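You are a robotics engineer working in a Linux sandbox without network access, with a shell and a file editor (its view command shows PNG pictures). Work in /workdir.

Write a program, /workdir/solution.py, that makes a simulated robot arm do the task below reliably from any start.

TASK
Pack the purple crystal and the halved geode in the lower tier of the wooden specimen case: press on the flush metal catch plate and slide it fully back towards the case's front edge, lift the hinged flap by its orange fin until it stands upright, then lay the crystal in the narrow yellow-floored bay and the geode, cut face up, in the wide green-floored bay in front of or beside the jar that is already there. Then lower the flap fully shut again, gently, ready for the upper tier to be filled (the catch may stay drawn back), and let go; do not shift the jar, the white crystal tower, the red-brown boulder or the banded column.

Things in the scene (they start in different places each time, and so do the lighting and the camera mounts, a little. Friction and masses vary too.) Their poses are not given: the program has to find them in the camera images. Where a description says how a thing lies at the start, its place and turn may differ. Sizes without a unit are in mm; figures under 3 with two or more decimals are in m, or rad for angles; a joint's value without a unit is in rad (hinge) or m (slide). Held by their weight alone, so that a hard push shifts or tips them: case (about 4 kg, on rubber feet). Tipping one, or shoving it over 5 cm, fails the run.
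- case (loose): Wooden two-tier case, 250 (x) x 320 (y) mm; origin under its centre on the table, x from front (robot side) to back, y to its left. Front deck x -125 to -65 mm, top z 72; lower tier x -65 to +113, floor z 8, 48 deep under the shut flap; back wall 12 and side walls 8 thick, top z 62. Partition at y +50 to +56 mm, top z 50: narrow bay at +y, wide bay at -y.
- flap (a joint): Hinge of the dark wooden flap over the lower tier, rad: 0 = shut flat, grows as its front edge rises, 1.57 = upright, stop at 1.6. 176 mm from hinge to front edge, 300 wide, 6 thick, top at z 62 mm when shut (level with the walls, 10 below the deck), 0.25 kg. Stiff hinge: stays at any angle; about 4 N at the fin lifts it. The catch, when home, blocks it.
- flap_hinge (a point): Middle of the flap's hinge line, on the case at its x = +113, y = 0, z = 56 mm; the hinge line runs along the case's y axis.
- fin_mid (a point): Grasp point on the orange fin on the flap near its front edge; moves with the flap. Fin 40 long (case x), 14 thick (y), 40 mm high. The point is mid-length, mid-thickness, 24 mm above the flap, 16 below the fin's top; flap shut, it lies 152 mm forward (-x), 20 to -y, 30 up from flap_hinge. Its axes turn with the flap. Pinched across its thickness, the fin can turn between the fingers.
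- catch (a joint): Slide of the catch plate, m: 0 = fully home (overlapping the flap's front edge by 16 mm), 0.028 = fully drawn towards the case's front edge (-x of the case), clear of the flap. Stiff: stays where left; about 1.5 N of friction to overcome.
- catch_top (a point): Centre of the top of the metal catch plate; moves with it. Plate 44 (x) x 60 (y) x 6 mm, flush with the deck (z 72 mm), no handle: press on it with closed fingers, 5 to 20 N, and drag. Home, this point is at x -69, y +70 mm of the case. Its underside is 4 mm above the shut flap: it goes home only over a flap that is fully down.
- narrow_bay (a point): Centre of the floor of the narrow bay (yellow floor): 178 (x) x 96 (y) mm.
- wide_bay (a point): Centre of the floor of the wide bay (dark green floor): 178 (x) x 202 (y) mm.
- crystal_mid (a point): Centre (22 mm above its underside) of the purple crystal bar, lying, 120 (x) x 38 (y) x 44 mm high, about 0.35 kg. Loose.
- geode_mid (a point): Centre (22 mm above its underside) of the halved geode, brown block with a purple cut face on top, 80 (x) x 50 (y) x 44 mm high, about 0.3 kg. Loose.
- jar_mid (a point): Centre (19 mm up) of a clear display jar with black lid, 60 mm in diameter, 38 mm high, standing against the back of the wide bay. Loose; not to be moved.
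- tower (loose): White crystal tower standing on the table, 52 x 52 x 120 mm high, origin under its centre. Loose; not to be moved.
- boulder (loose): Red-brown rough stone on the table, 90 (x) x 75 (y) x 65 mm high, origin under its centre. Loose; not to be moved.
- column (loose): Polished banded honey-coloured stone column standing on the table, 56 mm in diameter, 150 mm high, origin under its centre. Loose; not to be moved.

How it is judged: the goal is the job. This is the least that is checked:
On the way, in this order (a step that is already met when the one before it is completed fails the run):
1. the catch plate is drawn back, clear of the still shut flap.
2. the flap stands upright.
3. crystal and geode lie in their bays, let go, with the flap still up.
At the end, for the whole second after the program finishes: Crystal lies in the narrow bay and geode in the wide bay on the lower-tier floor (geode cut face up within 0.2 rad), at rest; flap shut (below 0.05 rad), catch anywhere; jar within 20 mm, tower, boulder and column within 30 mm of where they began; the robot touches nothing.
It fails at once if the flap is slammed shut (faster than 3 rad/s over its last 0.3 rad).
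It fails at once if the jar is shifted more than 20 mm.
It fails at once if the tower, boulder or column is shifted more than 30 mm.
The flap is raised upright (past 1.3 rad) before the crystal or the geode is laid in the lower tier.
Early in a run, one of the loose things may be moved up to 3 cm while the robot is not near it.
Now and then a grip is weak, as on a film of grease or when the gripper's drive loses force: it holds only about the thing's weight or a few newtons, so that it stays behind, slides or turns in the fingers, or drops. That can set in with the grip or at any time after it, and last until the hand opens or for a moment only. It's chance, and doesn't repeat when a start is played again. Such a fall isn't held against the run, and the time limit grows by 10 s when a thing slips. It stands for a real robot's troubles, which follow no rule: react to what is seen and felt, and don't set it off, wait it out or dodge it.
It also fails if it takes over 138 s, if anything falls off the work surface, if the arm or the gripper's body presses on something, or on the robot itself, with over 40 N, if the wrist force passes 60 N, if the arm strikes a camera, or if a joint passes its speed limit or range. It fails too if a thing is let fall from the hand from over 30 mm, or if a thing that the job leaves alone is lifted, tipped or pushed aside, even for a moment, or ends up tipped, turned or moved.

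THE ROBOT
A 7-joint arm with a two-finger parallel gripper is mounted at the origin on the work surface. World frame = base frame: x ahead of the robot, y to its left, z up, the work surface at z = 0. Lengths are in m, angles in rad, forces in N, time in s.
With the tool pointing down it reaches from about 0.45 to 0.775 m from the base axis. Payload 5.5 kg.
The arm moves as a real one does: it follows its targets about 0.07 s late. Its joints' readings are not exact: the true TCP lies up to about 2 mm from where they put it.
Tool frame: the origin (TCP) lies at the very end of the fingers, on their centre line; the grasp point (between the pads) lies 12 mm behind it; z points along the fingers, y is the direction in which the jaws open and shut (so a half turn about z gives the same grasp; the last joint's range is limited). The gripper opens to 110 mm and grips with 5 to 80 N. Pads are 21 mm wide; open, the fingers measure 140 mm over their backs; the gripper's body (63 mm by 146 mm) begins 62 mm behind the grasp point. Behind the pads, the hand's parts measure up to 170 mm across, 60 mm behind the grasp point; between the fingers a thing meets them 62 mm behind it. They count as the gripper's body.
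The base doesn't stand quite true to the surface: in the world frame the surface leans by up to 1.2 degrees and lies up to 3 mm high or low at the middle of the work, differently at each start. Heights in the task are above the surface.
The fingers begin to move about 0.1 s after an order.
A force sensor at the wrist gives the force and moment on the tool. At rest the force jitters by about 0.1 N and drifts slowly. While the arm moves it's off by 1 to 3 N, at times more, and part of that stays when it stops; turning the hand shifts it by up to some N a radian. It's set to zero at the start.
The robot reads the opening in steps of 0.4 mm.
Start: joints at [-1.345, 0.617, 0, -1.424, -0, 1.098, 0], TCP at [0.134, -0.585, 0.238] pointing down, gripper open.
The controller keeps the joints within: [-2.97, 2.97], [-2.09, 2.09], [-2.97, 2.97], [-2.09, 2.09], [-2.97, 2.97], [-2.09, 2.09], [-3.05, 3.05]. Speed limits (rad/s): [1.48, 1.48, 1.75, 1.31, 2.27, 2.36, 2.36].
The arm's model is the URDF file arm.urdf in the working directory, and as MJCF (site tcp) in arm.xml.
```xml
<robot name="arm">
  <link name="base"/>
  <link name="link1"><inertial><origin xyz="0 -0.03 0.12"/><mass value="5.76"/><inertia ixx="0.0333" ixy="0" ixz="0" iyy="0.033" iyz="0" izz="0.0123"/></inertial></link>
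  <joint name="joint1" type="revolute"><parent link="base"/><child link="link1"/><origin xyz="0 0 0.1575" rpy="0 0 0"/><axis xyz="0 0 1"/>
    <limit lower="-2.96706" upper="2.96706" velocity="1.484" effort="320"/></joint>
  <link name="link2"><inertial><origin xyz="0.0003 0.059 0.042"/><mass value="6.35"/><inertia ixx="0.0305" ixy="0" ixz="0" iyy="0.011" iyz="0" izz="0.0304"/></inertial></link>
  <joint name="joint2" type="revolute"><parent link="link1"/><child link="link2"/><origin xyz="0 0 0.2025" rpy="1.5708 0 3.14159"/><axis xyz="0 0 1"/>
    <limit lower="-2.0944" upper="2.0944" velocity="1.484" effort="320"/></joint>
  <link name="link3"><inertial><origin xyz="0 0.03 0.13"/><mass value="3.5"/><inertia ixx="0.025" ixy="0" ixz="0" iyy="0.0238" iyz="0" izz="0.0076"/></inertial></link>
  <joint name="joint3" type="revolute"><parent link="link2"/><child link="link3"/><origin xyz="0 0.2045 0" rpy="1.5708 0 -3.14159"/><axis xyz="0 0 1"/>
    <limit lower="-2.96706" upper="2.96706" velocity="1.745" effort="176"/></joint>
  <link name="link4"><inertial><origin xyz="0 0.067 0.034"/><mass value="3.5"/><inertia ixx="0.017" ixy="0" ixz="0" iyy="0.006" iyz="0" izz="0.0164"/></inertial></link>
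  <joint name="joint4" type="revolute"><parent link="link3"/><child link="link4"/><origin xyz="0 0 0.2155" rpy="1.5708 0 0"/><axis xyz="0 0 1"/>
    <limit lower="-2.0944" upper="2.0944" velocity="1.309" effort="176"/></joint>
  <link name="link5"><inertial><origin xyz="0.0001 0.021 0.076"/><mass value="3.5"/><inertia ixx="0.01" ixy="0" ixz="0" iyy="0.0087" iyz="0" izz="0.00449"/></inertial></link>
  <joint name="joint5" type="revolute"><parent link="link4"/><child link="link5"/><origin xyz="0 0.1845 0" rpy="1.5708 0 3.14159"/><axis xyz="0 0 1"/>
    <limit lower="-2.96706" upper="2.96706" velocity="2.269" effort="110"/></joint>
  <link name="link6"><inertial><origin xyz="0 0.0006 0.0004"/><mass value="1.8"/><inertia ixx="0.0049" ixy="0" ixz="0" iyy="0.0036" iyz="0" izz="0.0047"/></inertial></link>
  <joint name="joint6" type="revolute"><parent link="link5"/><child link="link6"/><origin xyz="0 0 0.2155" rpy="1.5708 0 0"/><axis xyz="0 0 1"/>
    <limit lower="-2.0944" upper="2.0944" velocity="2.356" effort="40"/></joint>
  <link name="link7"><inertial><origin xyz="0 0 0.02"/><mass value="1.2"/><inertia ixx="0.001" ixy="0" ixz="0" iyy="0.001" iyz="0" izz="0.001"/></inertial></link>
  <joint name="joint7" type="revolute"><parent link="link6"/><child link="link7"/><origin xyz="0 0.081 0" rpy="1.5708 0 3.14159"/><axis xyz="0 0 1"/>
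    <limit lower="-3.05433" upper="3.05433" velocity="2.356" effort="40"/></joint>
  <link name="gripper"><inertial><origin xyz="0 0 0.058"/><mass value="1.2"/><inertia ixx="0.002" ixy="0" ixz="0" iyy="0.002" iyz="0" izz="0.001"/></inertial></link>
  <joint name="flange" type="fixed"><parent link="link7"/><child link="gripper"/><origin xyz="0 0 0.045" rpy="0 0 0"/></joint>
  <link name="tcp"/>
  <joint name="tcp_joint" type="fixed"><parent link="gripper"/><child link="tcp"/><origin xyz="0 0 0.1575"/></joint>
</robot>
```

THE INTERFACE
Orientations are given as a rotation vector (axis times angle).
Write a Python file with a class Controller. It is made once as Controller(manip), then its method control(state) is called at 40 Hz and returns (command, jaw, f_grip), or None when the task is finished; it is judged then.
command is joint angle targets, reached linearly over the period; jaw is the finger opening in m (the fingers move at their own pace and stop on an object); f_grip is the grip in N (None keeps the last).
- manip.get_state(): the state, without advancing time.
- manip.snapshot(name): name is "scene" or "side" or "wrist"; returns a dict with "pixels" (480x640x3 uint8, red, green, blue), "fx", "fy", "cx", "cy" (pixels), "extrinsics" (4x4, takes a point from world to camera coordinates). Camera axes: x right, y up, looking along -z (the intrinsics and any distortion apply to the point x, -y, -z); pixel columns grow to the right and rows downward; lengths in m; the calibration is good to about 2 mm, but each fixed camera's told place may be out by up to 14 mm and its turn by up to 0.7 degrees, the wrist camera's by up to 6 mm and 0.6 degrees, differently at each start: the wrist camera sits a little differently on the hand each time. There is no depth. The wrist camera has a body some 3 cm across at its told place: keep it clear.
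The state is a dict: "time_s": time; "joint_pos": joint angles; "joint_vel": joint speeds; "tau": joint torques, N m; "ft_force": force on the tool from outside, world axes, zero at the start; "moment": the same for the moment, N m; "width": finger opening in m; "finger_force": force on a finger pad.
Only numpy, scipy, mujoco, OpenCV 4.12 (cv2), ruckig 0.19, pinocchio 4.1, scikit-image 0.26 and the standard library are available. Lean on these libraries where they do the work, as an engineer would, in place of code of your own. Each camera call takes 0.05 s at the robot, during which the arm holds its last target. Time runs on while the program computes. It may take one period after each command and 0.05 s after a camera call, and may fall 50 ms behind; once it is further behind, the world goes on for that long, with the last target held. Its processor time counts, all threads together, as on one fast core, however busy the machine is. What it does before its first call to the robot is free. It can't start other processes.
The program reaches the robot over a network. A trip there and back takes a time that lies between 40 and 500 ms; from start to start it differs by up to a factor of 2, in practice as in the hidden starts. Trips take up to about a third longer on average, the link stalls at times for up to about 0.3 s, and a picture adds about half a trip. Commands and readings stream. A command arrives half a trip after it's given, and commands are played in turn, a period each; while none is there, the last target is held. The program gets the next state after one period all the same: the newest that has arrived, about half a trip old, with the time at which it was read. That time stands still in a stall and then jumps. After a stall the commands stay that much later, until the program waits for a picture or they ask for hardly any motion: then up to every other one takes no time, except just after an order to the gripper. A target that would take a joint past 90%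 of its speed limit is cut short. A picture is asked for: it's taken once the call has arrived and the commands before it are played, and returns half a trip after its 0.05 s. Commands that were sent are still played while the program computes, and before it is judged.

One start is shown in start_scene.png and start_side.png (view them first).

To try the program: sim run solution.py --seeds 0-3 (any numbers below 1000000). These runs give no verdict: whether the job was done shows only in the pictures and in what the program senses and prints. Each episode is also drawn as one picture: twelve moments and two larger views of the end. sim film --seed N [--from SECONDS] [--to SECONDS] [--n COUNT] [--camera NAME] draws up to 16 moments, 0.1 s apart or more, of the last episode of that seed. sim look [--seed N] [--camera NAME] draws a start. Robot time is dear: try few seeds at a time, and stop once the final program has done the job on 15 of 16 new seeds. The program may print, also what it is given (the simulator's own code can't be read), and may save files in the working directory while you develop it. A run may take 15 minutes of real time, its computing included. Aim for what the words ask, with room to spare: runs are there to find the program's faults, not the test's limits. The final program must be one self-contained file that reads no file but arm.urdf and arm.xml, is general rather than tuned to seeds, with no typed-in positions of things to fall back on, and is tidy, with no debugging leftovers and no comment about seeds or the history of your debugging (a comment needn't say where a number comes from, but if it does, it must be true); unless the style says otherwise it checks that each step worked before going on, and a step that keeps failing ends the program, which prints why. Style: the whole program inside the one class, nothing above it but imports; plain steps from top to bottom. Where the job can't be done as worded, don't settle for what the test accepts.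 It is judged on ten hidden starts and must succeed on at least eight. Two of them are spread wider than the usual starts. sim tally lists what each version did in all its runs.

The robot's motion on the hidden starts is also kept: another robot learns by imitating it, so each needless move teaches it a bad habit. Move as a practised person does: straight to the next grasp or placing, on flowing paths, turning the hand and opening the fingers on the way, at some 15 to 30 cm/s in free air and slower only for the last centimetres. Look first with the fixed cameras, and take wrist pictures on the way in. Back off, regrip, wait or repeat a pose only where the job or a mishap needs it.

```bash
cd /workdir; ls -la; cat arm.xml; sim --help; nproc
```

View /workdir/start_scene.png

View /workdir/start_side.png

```text
total 828
drwxr-xr-x  3 agent agent   4096 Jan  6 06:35 .
drwxr-xr-x 23 root  root    4096 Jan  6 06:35 ..
-rw-r--r--  1 agent agent   3287 Jan  1  1970 arm.urdf
-rw-r--r--  1 agent agent   2241 Jan  1  1970 arm.xml
drwxr-xr-x  2 agent agent   4096 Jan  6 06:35 pics
-rw-r--r--  1 agent agent 399732 Jan  1  1970 start_scene.png
-rw-r--r--  1 agent agent 422694 Jan  1  1970 start_side.png
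<mujoco model="arm">
  <compiler angle="radian" eulerseq="XYZ"/>
  <worldbody>
    <body name="link1" pos="0 0 0.1575" euler="0 0 0">
      <joint name="joint1" axis="0 0 1" range="-2.96706 2.96706" armature="6.61"/>
      <inertial pos="0 -0.03 0.12" mass="5.76" fullinertia="0.0333 0.033 0.0123 0 0 0"/>
      <body name="link2" pos="0 0 0.2025" euler="1.5708 0 3.14159">
        <joint name="joint2" axis="0 0 1" range="-2.0944 2.0944" armature="6.61"/>
        <inertial pos="0.0003 0.059 0.042" mass="6.35" fullinertia="0.0305 0.011 0.0304 0 0 0"/>
        <body name="link3" pos="0 0.2045 0" euler="1.5708 0 -3.14159">
          <joint name="joint3" axis="0 0 1" range="-2.96706 2.96706" armature="3.13"/>
          <inertial pos="0 0.03 0.13" mass="3.5" fullinertia="0.025 0.0238 0.0076 0 0 0"/>
          <body name="link4" pos="0 0 0.2155" euler="1.5708 0 0">
            <joint name="joint4" axis="0 0 1" range="-2.0944 2.0944" armature="3.13"/>
            <inertial pos="0 0.067 0.034" mass="3.5" fullinertia="0.017 0.006 0.0164 0 0 0"/>
            <body name="link5" pos="0 0.1845 0" euler="1.5708 0 3.14159">
              <joint name="joint5" axis="0 0 1" range="-2.96706 2.96706" armature="1.76"/>
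              <inertial pos="0.0001 0.021 0.076" mass="3.5" fullinertia="0.01 0.0087 0.00449 0 0 0"/>
              <body name="link6" pos="0 0 0.2155" euler="1.5708 0 0">
                <joint name="joint6" axis="0 0 1" range="-2.0944 2.0944" armature="0.514"/>
                <inertial pos="0 0.0006 0.0004" mass="1.8" fullinertia="0.0049 0.0036 0.0047 0 0 0"/>
                <body name="link7" pos="0 0.081 0" euler="1.5708 0 3.14159">
                  <joint name="joint7" axis="0 0 1" range="-3.05433 3.05433" armature="0.504"/>
                  <inertial pos="0 0 0.02" mass="1.2" fullinertia="0.001 0.001 0.001 0 0 0"/>
                  <body name="gripper" pos="0 0 0.045" euler="0 0 0">
                    <inertial pos="0 0 0.058" mass="1.2" diaginertia="0.002 0.002 0.001"/>
                    <site name="tcp" pos="0 0 0.1575"/>
                  </body>
                </body>
              </body>
            </body>
          </body>
        </body>
      </body>
    </body>
  </worldbody>
</mujoco>usage: sim [-h] {run,look,film,tally} ...

positional arguments:
  {run,look,film,tally}

options:
  -h, --help            show this help message and exit
4
```

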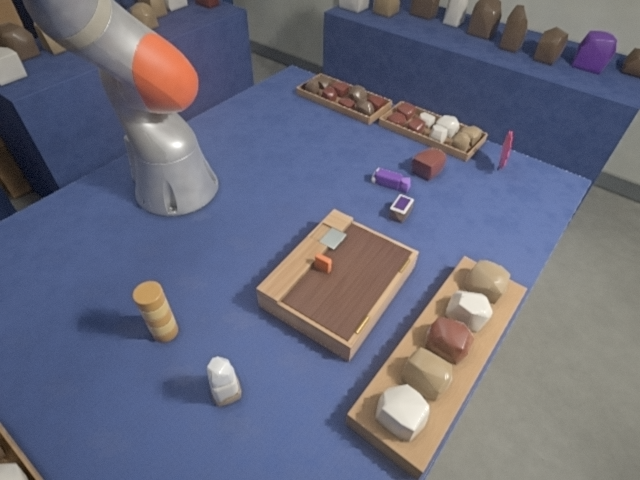

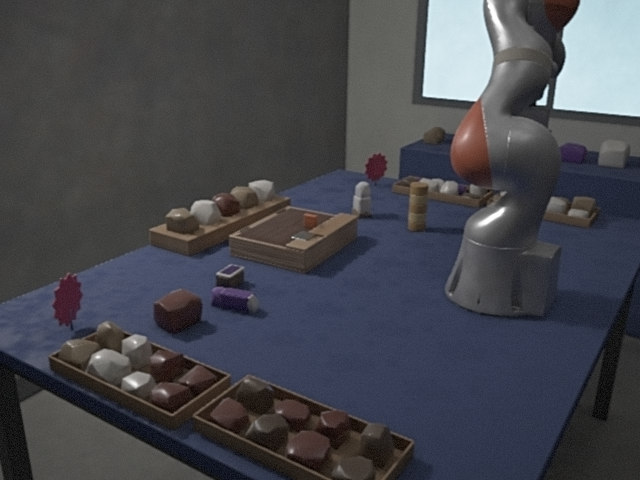

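```bash
cd /workdir; for c in run look film tally; do sim $c --help; done; ls pics; sim tally; for s in 1 2 3 4 5 6; do sim look --seed $s; done; ls pics; python3 -c "import cv2,mujoco;print(mujoco.__version__)"; python3 -c "import matplotlib"
```

```text
usage: sim run [-h] [--seeds SEEDS] [--film] program

positional arguments:
  program

options:
  -h, --help     show this help message and exit
  --seeds SEEDS
  --film
usage: sim look [-h] [--seed SEED] [--camera CAMERA]

options:
  -h, --help       show this help message and exit
  --seed SEED
  --camera CAMERA
usage: sim film [-h] [--seed SEED] [--from START] [--to STOP] [--n N]
                [--camera CAMERA]

options:
  -h, --help       show this help message and exit
  --seed SEED
  --from START
  --to STOP
  --n N
  --camera CAMERA
usage: sim tally [-h] [program]

positional arguments:
  program

options:
  -h, --help  show this help message and exit
no runs yet
picture: /workdir/pics/look_1.png
picture: /workdir/pics/look_2.png
picture: /workdir/pics/look_3.png
picture: /workdir/pics/look_4.png
picture: /workdir/pics/look_5.png
picture: /workdir/pics/look_6.png
look_1.png
look_2.png
look_3.png
look_4.png
look_5.png
look_6.png
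3.10.0
Traceback (most recent call last):
  File "<string>", line 1, in <module>
    import matplotlib
ModuleNotFoundError: No module named 'matplotlib'
```

```bash
cd /workdir; python3 -c "
import cv2,numpy as np
im=[cv2.imread(f'pics/look_{i}.png') for i in range(1,7)]
print(im[0].shape)
cv2.imwrite('m.png',np.vstack([np.hstack(im[:3]),np.hstack(im[3:])]))"
```

View /workdir/m.png

```text
(480, 640, 3)
```

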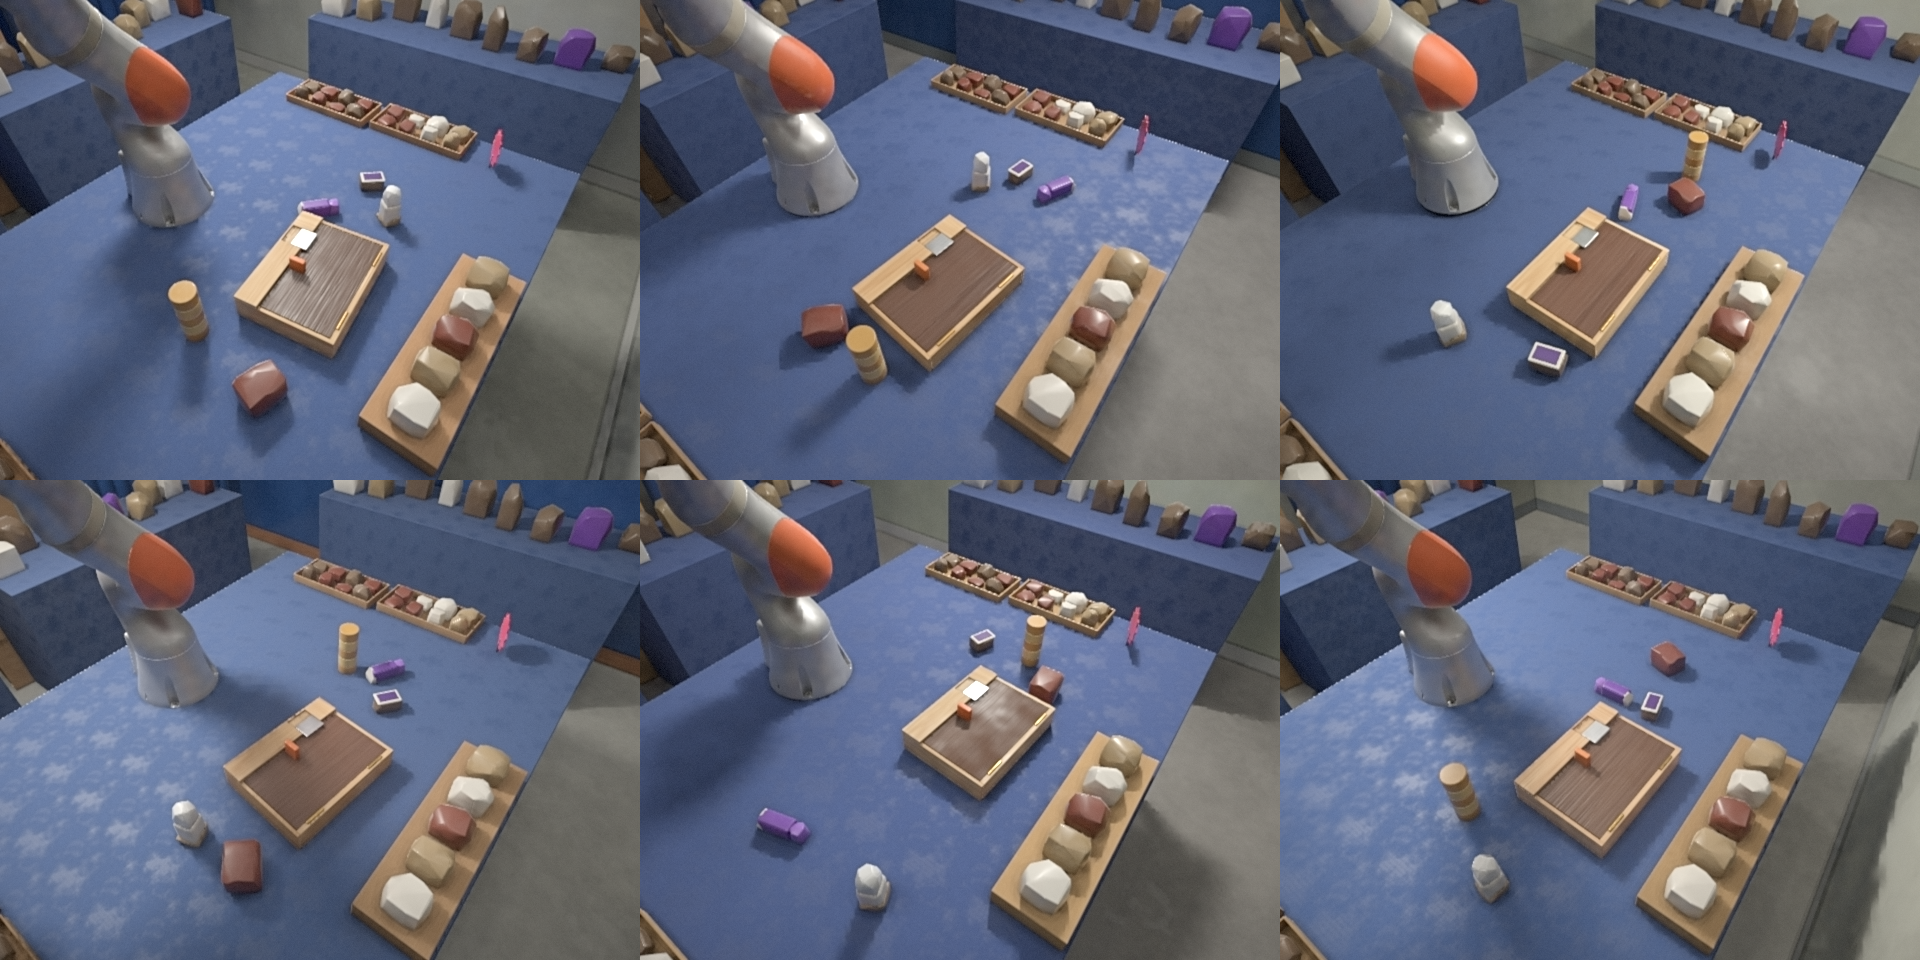

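```bash
cd /workdir; mkdir -p data; cat > probe.py <<'E'
import numpy as np, mujoco, pickle, time, os
from scipy.spatial.transform import Rotation as R
class Controller:
    def __init__(s, manip):
        s.m=manip; s.M=mujoco.MjModel.from_xml_path('arm.xml'); s.D=mujoco.MjData(s.M); s.g=s.run(); s.log=[]
    def fk(s,q):
        s.D.qpos[:]=q; mujoco.mj_kinematics(s.M,s.D); mujoco.mj_comPos(s.M,s.D)
        return s.D.site_xpos[0].copy(), s.D.site_xmat[0].reshape(3,3).copy()
    def ik(s,p,Rm,q):
        q=q.copy()
        for i in range(100):
            a,b=s.fk(q); e=np.r_[p-a,R.from_matrix(Rm@b.T).as_rotvec()]
            J=np.zeros((6,7)); mujoco.mj_jacSite(s.M,s.D,J[:3],J[3:],0); J[:,2]=0
            q+=0.5*J.T@np.linalg.solve(J@J.T+1e-4*np.eye(6),e)
        return q
    def snap(s,n):
        t0=s.m.get_state()['time_s']
        d=dict(s.m.snapshot(n)); st=s.m.get_state(); d['name']=n; d['q']=np.array(st['joint_pos']); d['tcp']=s.fk(d['q']); s.log.append(d)
        print(n,t0,st['time_s'],{k:np.round(v,4) for k,v in d.items() if k not in('pixels','name','tcp','extrinsics','q')})
        T=np.linalg.inv(d['extrinsics'])
        if n=='wrist':
            H=np.eye(4);H[:3,3],H[:3,:3]=d['tcp']; T=np.linalg.inv(H)@T
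        print(np.round(T,4))
    def run(s):
        q=np.array(s.st['joint_pos']); print(s.st, s.fk(q))
        for n in('scene','side','wrist'): s.snap(n)
        for p,yaw,jaw in [((0.42,-0.35,0.28),-0.6,.11),((0.55,0,0.28),0,.11),((0.52,0.03,0.18),0,0),((0.45,0.35,0.28),0.6,.08)]:
            Rm=(R.from_euler('z',yaw)*R.from_euler('y',np.pi)).as_matrix()
            q1=s.ik(np.array(p),Rm,q); print(q1)
            for u in np.linspace(0,1,70):
                yield q+(q1-q)*(3*u*u-2*u**3),jaw,20
            q=q1
            for i in range(15): yield q,jaw,20
            s.snap('wrist'); print(s.st['ft_force'])
            if jaw==0: s.snap('scene'); s.snap('side')
        pickle.dump(s.log,open(f'data/p_{abs(s.log[0]["extrinsics"][0][3]):.5f}.pk','wb'))
    def control(s,st):
        s.st=st
        return next(s.g,None)
E
sim run probe.py --seeds 1-2; ls data pics
```

```text
seed 1: ran (15.67 s)
  peaks (forces smoothed over 0.04 s; joint_speed as a share of its limit): {'wrist_N': 4.31, 'joint_speed': 0.4}
  printed:
    {'time_s': 0.0, 'joint_pos': array([-1.34499895e+00,  6.17303366e-01,  1.32339964e-06, -1.42440432e+00,
            1.96352208e-06,  1.09830205e+00, -2.93154673e-06]), 'joint_vel': array([-0.00315319, -0.00032742,  0.00404169,  0.00303269,  0.00231335,
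            0.00282986,  0.0018724 ]), 'tau': array([ 9.81176135e-01, -6.00485106e+01,  2.74187432e-02,  2.48366308e+01,
           -5.58576282e-01, -2.61471934e-03,  3.38218141e-02]), 'ft_force': array([0., 0., 0.]), 'moment': array([ 0.00590963, -0.01352096,  0.00400031]), 'finger_force': 0.0, 'width': 0.11056500000000001} (array([ 0.13433565, -0.58479051,  0.23750489]), array([[-2.23885971e-01,  9.74615280e-01,  3.58172136e-04],
           [ 9.74614064e-01,  2.23886258e-01, -1.53913686e-03],
           [-1.58025612e-03,  4.48845087e-06, -9.99998751e-01]]))
    scene 0.0 0.425 {'fx': np.float64(431.7206), 'fy': np.float64(431.7206), 'cx': np.float64(317.7283), 'cy': np.float64(241.0575)}
    [[ 0.8145 -0.4133  0.4072  0.9426]
     [ 0.5802  0.5858 -0.5659 -0.5595]
     [-0.0046  0.6971  0.7169  0.846 ]
     [ 0.      0.      0.      1.    ]]
    side 0.425 1.1167 {'fx': np.float64(638.3729), 'fy': np.float64(638.3729), 'cx': np.float64(309.844), 'cy': np.float64(230.5412)}
    [[-0.8471  0.1868 -0.4976 -0.3859]
     [-0.5315 -0.3032  0.791   1.4545]
     [-0.0031  0.9344  0.3561  0.7084]
     [ 0.      0.      0.      1.    ]]
    wrist 1.1167 1.7333 {'fx': np.float64(450.2922), 'fy': np.float64(450.2922), 'cx': np.float64(322.6007), 'cy': np.float64(235.1351)}
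    [[-0.000e+00 -9.630e-01 -2.695e-01 -6.830e-02]
     [-1.000e+00 -1.000e-04  4.000e-04 -2.350e-02]
     [-4.000e-04  2.695e-01 -9.630e-01 -1.364e-01]
     [ 0.000e+00  0.000e+00  0.000e+00  1.000e+00]]
    [-6.94738440e-01  4.58989911e-01  1.32339964e-06 -1.55914904e+00
     -3.33169473e-06  1.12345105e+00 -9.47350969e-02]
    wrist 3.875 4.5 {'fx': np.float64(450.2922), 'fy': np.float64(450.2922), 'cx': np.float64(322.6007), 'cy': np.float64(235.1351)}
    [[-1.000e-04 -9.630e-01 -2.695e-01 -6.830e-02]
     [-1.000e+00 -0.000e+00  4.000e-04 -2.350e-02]
     [-4.000e-04  2.695e-01 -9.630e-01 -1.364e-01]
     [ 0.000e+00  0.000e+00  0.000e+00  1.000e+00]]
    [ 0.76941969  1.86148738 -0.58770059]
    [-8.92231912e-08  4.66043591e-01  1.32339964e-06 -1.54843315e+00
     -3.28264150e-06  1.12711326e+00  3.18252474e-06]
    wrist 6.625 7.3083 {'fx': np.float64(450.2922), 'fy': np.float64(450.2922), 'cx': np.float64(322.6007), 'cy': np.float64(235.1351)}
    [[-0.000e+00 -9.630e-01 -2.695e-01 -6.830e-02]
     [-1.000e+00 -1.000e-04  4.000e-04 -2.350e-02]
     [-4.000e-04  2.695e-01 -9.630e-01 -1.364e-01]
     [ 0.000e+00  0.000e+00  0.000e+00  1.000e+00]]
    [ 0.67746053  2.29496692 -0.2481681 ]
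    [ 5.76278638e-02  5.36661465e-01  1.32339964e-06 -1.73337656e+00
     -5.71299085e-06  8.71551974e-01  5.76318911e-02]
    wrist 9.4333 10.05 {'fx': np.float64(450.2922), 'fy': np.float64(450.2922), 'cx': np.float64(322.6007), 'cy': np.float64(235.1351)}
    [[-1.000e-04 -9.630e-01 -2.695e-01 -6.830e-02]
     [-1.000e+00 -1.000e-04  4.000e-04 -2.350e-02]
     [-4.000e-04  2.695e-01 -9.630e-01 -1.364e-01]
     [ 0.000e+00  0.000e+00  0.000e+00  1.000e+00]]
    [ 0.08454206  0.96166118 -0.19552546]
    scene 10.05 10.7667 {'fx': np.float64(431.7206), 'fy': np.float64(431.7206), 'cx': np.float64(317.7283), 'cy': np.float64(241.0575)}
    [[ 0.8145 -0.4133  0.4072  0.9426]
     [ 0.5802  0.5858 -0.5659 -0.5595]
     [-0.0046  0.6971  0.7169  0.846 ]
     [ 0.      0.      0.      1.    ]]
    side 10.7667 11.4083 {'fx': np.float64(638.3729), 'fy': np.float64(638.3729), 'cx': np.float64(309.844), 'cy': np.float64(230.5412)}
    [[-0.8471  0.1868 -0.4976 -0.3859]
     [-0.5315 -0.3032  0.791   1.4545]
     [-0.0031  0.9344  0.3561  0.7084]
     [ 0.      0.      0.      1.    ]]
    [ 6.61043525e-01  5.09550981e-01  1.32339964e-06 -1.48135150e+00
     -2.96655126e-06  1.15068752e+00  6.10463607e-02]
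    wrist 13.5083 14.1417 {'fx': np.float64(450.2922), 'fy': np.float64(450.2922), 'cx': np.float64(322.6007), 'cy': np.float64(235.1351)}
    [[-1.000e-04 -9.630e-01 -2.695e-01 -6.830e-02]
     [-1.000e+00 -0.000e+00  4.000e-04 -2.350e-02]
     [-4.000e-04  2.695e-01 -9.630e-01 -1.364e-01]
     [ 0.000e+00  0.000e+00  0.000e+00  1.000e+00]]
    [-0.67944439  2.15301176  0.45446682]
seed 2: ran (14.66 s)
  peaks (forces smoothed over 0.04 s; joint_speed as a share of its limit): {'wrist_N': 2.88, 'joint_speed': 0.41}
  printed:
    {'time_s': 0.0, 'joint_pos': array([-1.34498938e+00,  6.17303609e-01,  5.83913763e-06, -1.42439803e+00,
           -5.63070161e-06,  1.09830770e+00,  1.82950941e-06]), 'joint_vel': array([ 0.00248709,  0.00156799,  0.00219081, -0.00336333,  0.00196538,
            0.00033717,  0.00041175]), 'tau': array([-4.03457347e-01, -5.97387230e+01, -6.95903415e-01,  2.49562134e+01,
           -6.54558105e-01, -4.96353693e-02, -5.94656433e-03]), 'ft_force': array([0., 0., 0.]), 'moment': array([ 0.00148832,  0.00776466, -0.00422892]), 'finger_force': 0.0, 'width': 0.11056500000000001} (array([ 0.13434213, -0.58479036,  0.23750699]), array([[-2.23897610e-01,  9.74612607e-01,  3.54239886e-04],
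           [ 9.74611390e-01,  2.23897890e-01, -1.54045427e-03],
           [-1.58065971e-03,  3.42198830e-07, -9.99998751e-01]]))
    scene 0.0 0.35 {'fx': np.float64(431.7206), 'fy': np.float64(431.7206), 'cx': np.float64(317.7283), 'cy': np.float64(241.0575)}
    [[ 0.8045 -0.4404  0.3986  0.9359]
     [ 0.594   0.5982 -0.5379 -0.5408]
     [-0.0016  0.6694  0.7429  0.8695]
     [ 0.      0.      0.      1.    ]]
    side 0.35 0.85 {'fx': np.float64(638.3729), 'fy': np.float64(638.3729), 'cx': np.float64(309.844), 'cy': np.float64(230.5412)}
    [[-0.8372  0.1889 -0.5132 -0.4016]
     [-0.5467 -0.3094  0.778   1.4526]
     [-0.0118  0.932   0.3623  0.7343]
     [ 0.      0.      0.      1.    ]]
    wrist 0.85 1.4 {'fx': np.float64(450.2922), 'fy': np.float64(450.2922), 'cx': np.float64(322.6007), 'cy': np.float64(235.1351)}
    [[-0.000e+00 -9.630e-01 -2.695e-01 -6.830e-02]
     [-1.000e+00 -1.000e-04  4.000e-04 -2.350e-02]
     [-4.000e-04  2.695e-01 -9.630e-01 -1.364e-01]
     [ 0.000e+00  0.000e+00  0.000e+00  1.000e+00]]
    [-6.94741743e-01  4.58989911e-01  5.83913763e-06 -1.55914904e+00
     -5.55072917e-06  1.12345105e+00 -9.47333923e-02]
    wrist 3.5417 4.1 {'fx': np.float64(450.2922), 'fy': np.float64(450.2922), 'cx': np.float64(322.6007), 'cy': np.float64(235.1351)}
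    [[-1.000e-04 -9.630e-01 -2.695e-01 -6.830e-02]
     [-1.000e+00 -1.000e-04  4.000e-04 -2.350e-02]
     [-4.000e-04  2.695e-01 -9.630e-01 -1.364e-01]
     [ 0.000e+00  0.000e+00  0.000e+00  1.000e+00]]
    [1.41130118 1.4233165  0.31561481]
    [-3.37257323e-06  4.66043591e-01  5.83913763e-06 -1.54843315e+00
     -5.52936033e-06  1.12711326e+00  4.89776963e-06]
    wrist 6.225 6.7417 {'fx': np.float64(450.2922), 'fy': np.float64(450.2922), 'cx': np.float64(322.6007), 'cy': np.float64(235.1351)}
    [[-1.000e-04 -9.630e-01 -2.695e-01 -6.830e-02]
     [-1.000e+00 -1.000e-04  4.000e-04 -2.350e-02]
     [-4.000e-04  2.695e-01 -9.630e-01 -1.364e-01]
     [ 0.000e+00  0.000e+00  0.000e+00  1.000e+00]]
    [-0.02558933  1.75043986 -0.01274156]
    [ 5.76244417e-02  5.36661465e-01  5.83913763e-06 -1.73337656e+00
     -8.72970116e-06  8.71551974e-01  5.76342916e-02]
    wrist 8.9 9.4583 {'fx': np.float64(450.2922), 'fy': np.float64(450.2922), 'cx': np.float64(322.6007), 'cy': np.float64(235.1351)}
    [[-0.000e+00 -9.630e-01 -2.695e-01 -6.830e-02]
     [-1.000e+00 -1.000e-04  4.000e-04 -2.350e-02]
     [-4.000e-04  2.695e-01 -9.630e-01 -1.364e-01]
     [ 0.000e+00  0.000e+00  0.000e+00  1.000e+00]]
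    [ 0.08029388  0.38517684 -0.20997111]
    scene 9.4583 9.9833 {'fx': np.float64(431.7206), 'fy': np.float64(431.7206), 'cx': np.float64(317.7283), 'cy': np.float64(241.0575)}
    [[ 0.8045 -0.4404  0.3986  0.9359]
     [ 0.594   0.5982 -0.5379 -0.5408]
     [-0.0016  0.6694  0.7429  0.8695]
     [ 0.      0.      0.      1.    ]]
    side 9.9833 10.5333 {'fx': np.float64(638.3729), 'fy': np.float64(638.3729), 'cx': np.float64(309.844), 'cy': np.float64(230.5412)}
    [[-0.8372  0.1889 -0.5132 -0.4016]
     [-0.5467 -0.3094  0.778   1.4526]
     [-0.0118  0.932   0.3623  0.7343]
     [ 0.      0.      0.      1.    ]]
    [ 6.61040369e-01  5.09550981e-01  5.83913763e-06 -1.48135150e+00
     -5.37905536e-06  1.15068752e+00  6.10481309e-02]
    wrist 12.6583 13.1833 {'fx': np.float64(450.2922), 'fy': np.float64(450.2922), 'cx': np.float64(322.6007), 'cy': np.float64(235.1351)}
    [[-1.000e-04 -9.630e-01 -2.695e-01 -6.830e-02]
     [-1.000e+00 -1.000e-04  4.000e-04 -2.350e-02]
     [-4.000e-04  2.695e-01 -9.630e-01 -1.364e-01]
     [ 0.000e+00  0.000e+00  0.000e+00  1.000e+00]]
    [-0.72280314  1.14853019  0.84185534]
seed 1 drawn, picture: /workdir/pics/film_2_1.png
seed 2 drawn, picture: /workdir/pics/film_2_2.png
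2 run
data:
p_0.43032.pk
p_0.43923.pk

pics:
film_2_1.png
film_2_2.png
look_1.png
look_2.png
look_3.png
look_4.png
look_5.png
look_6.png
```

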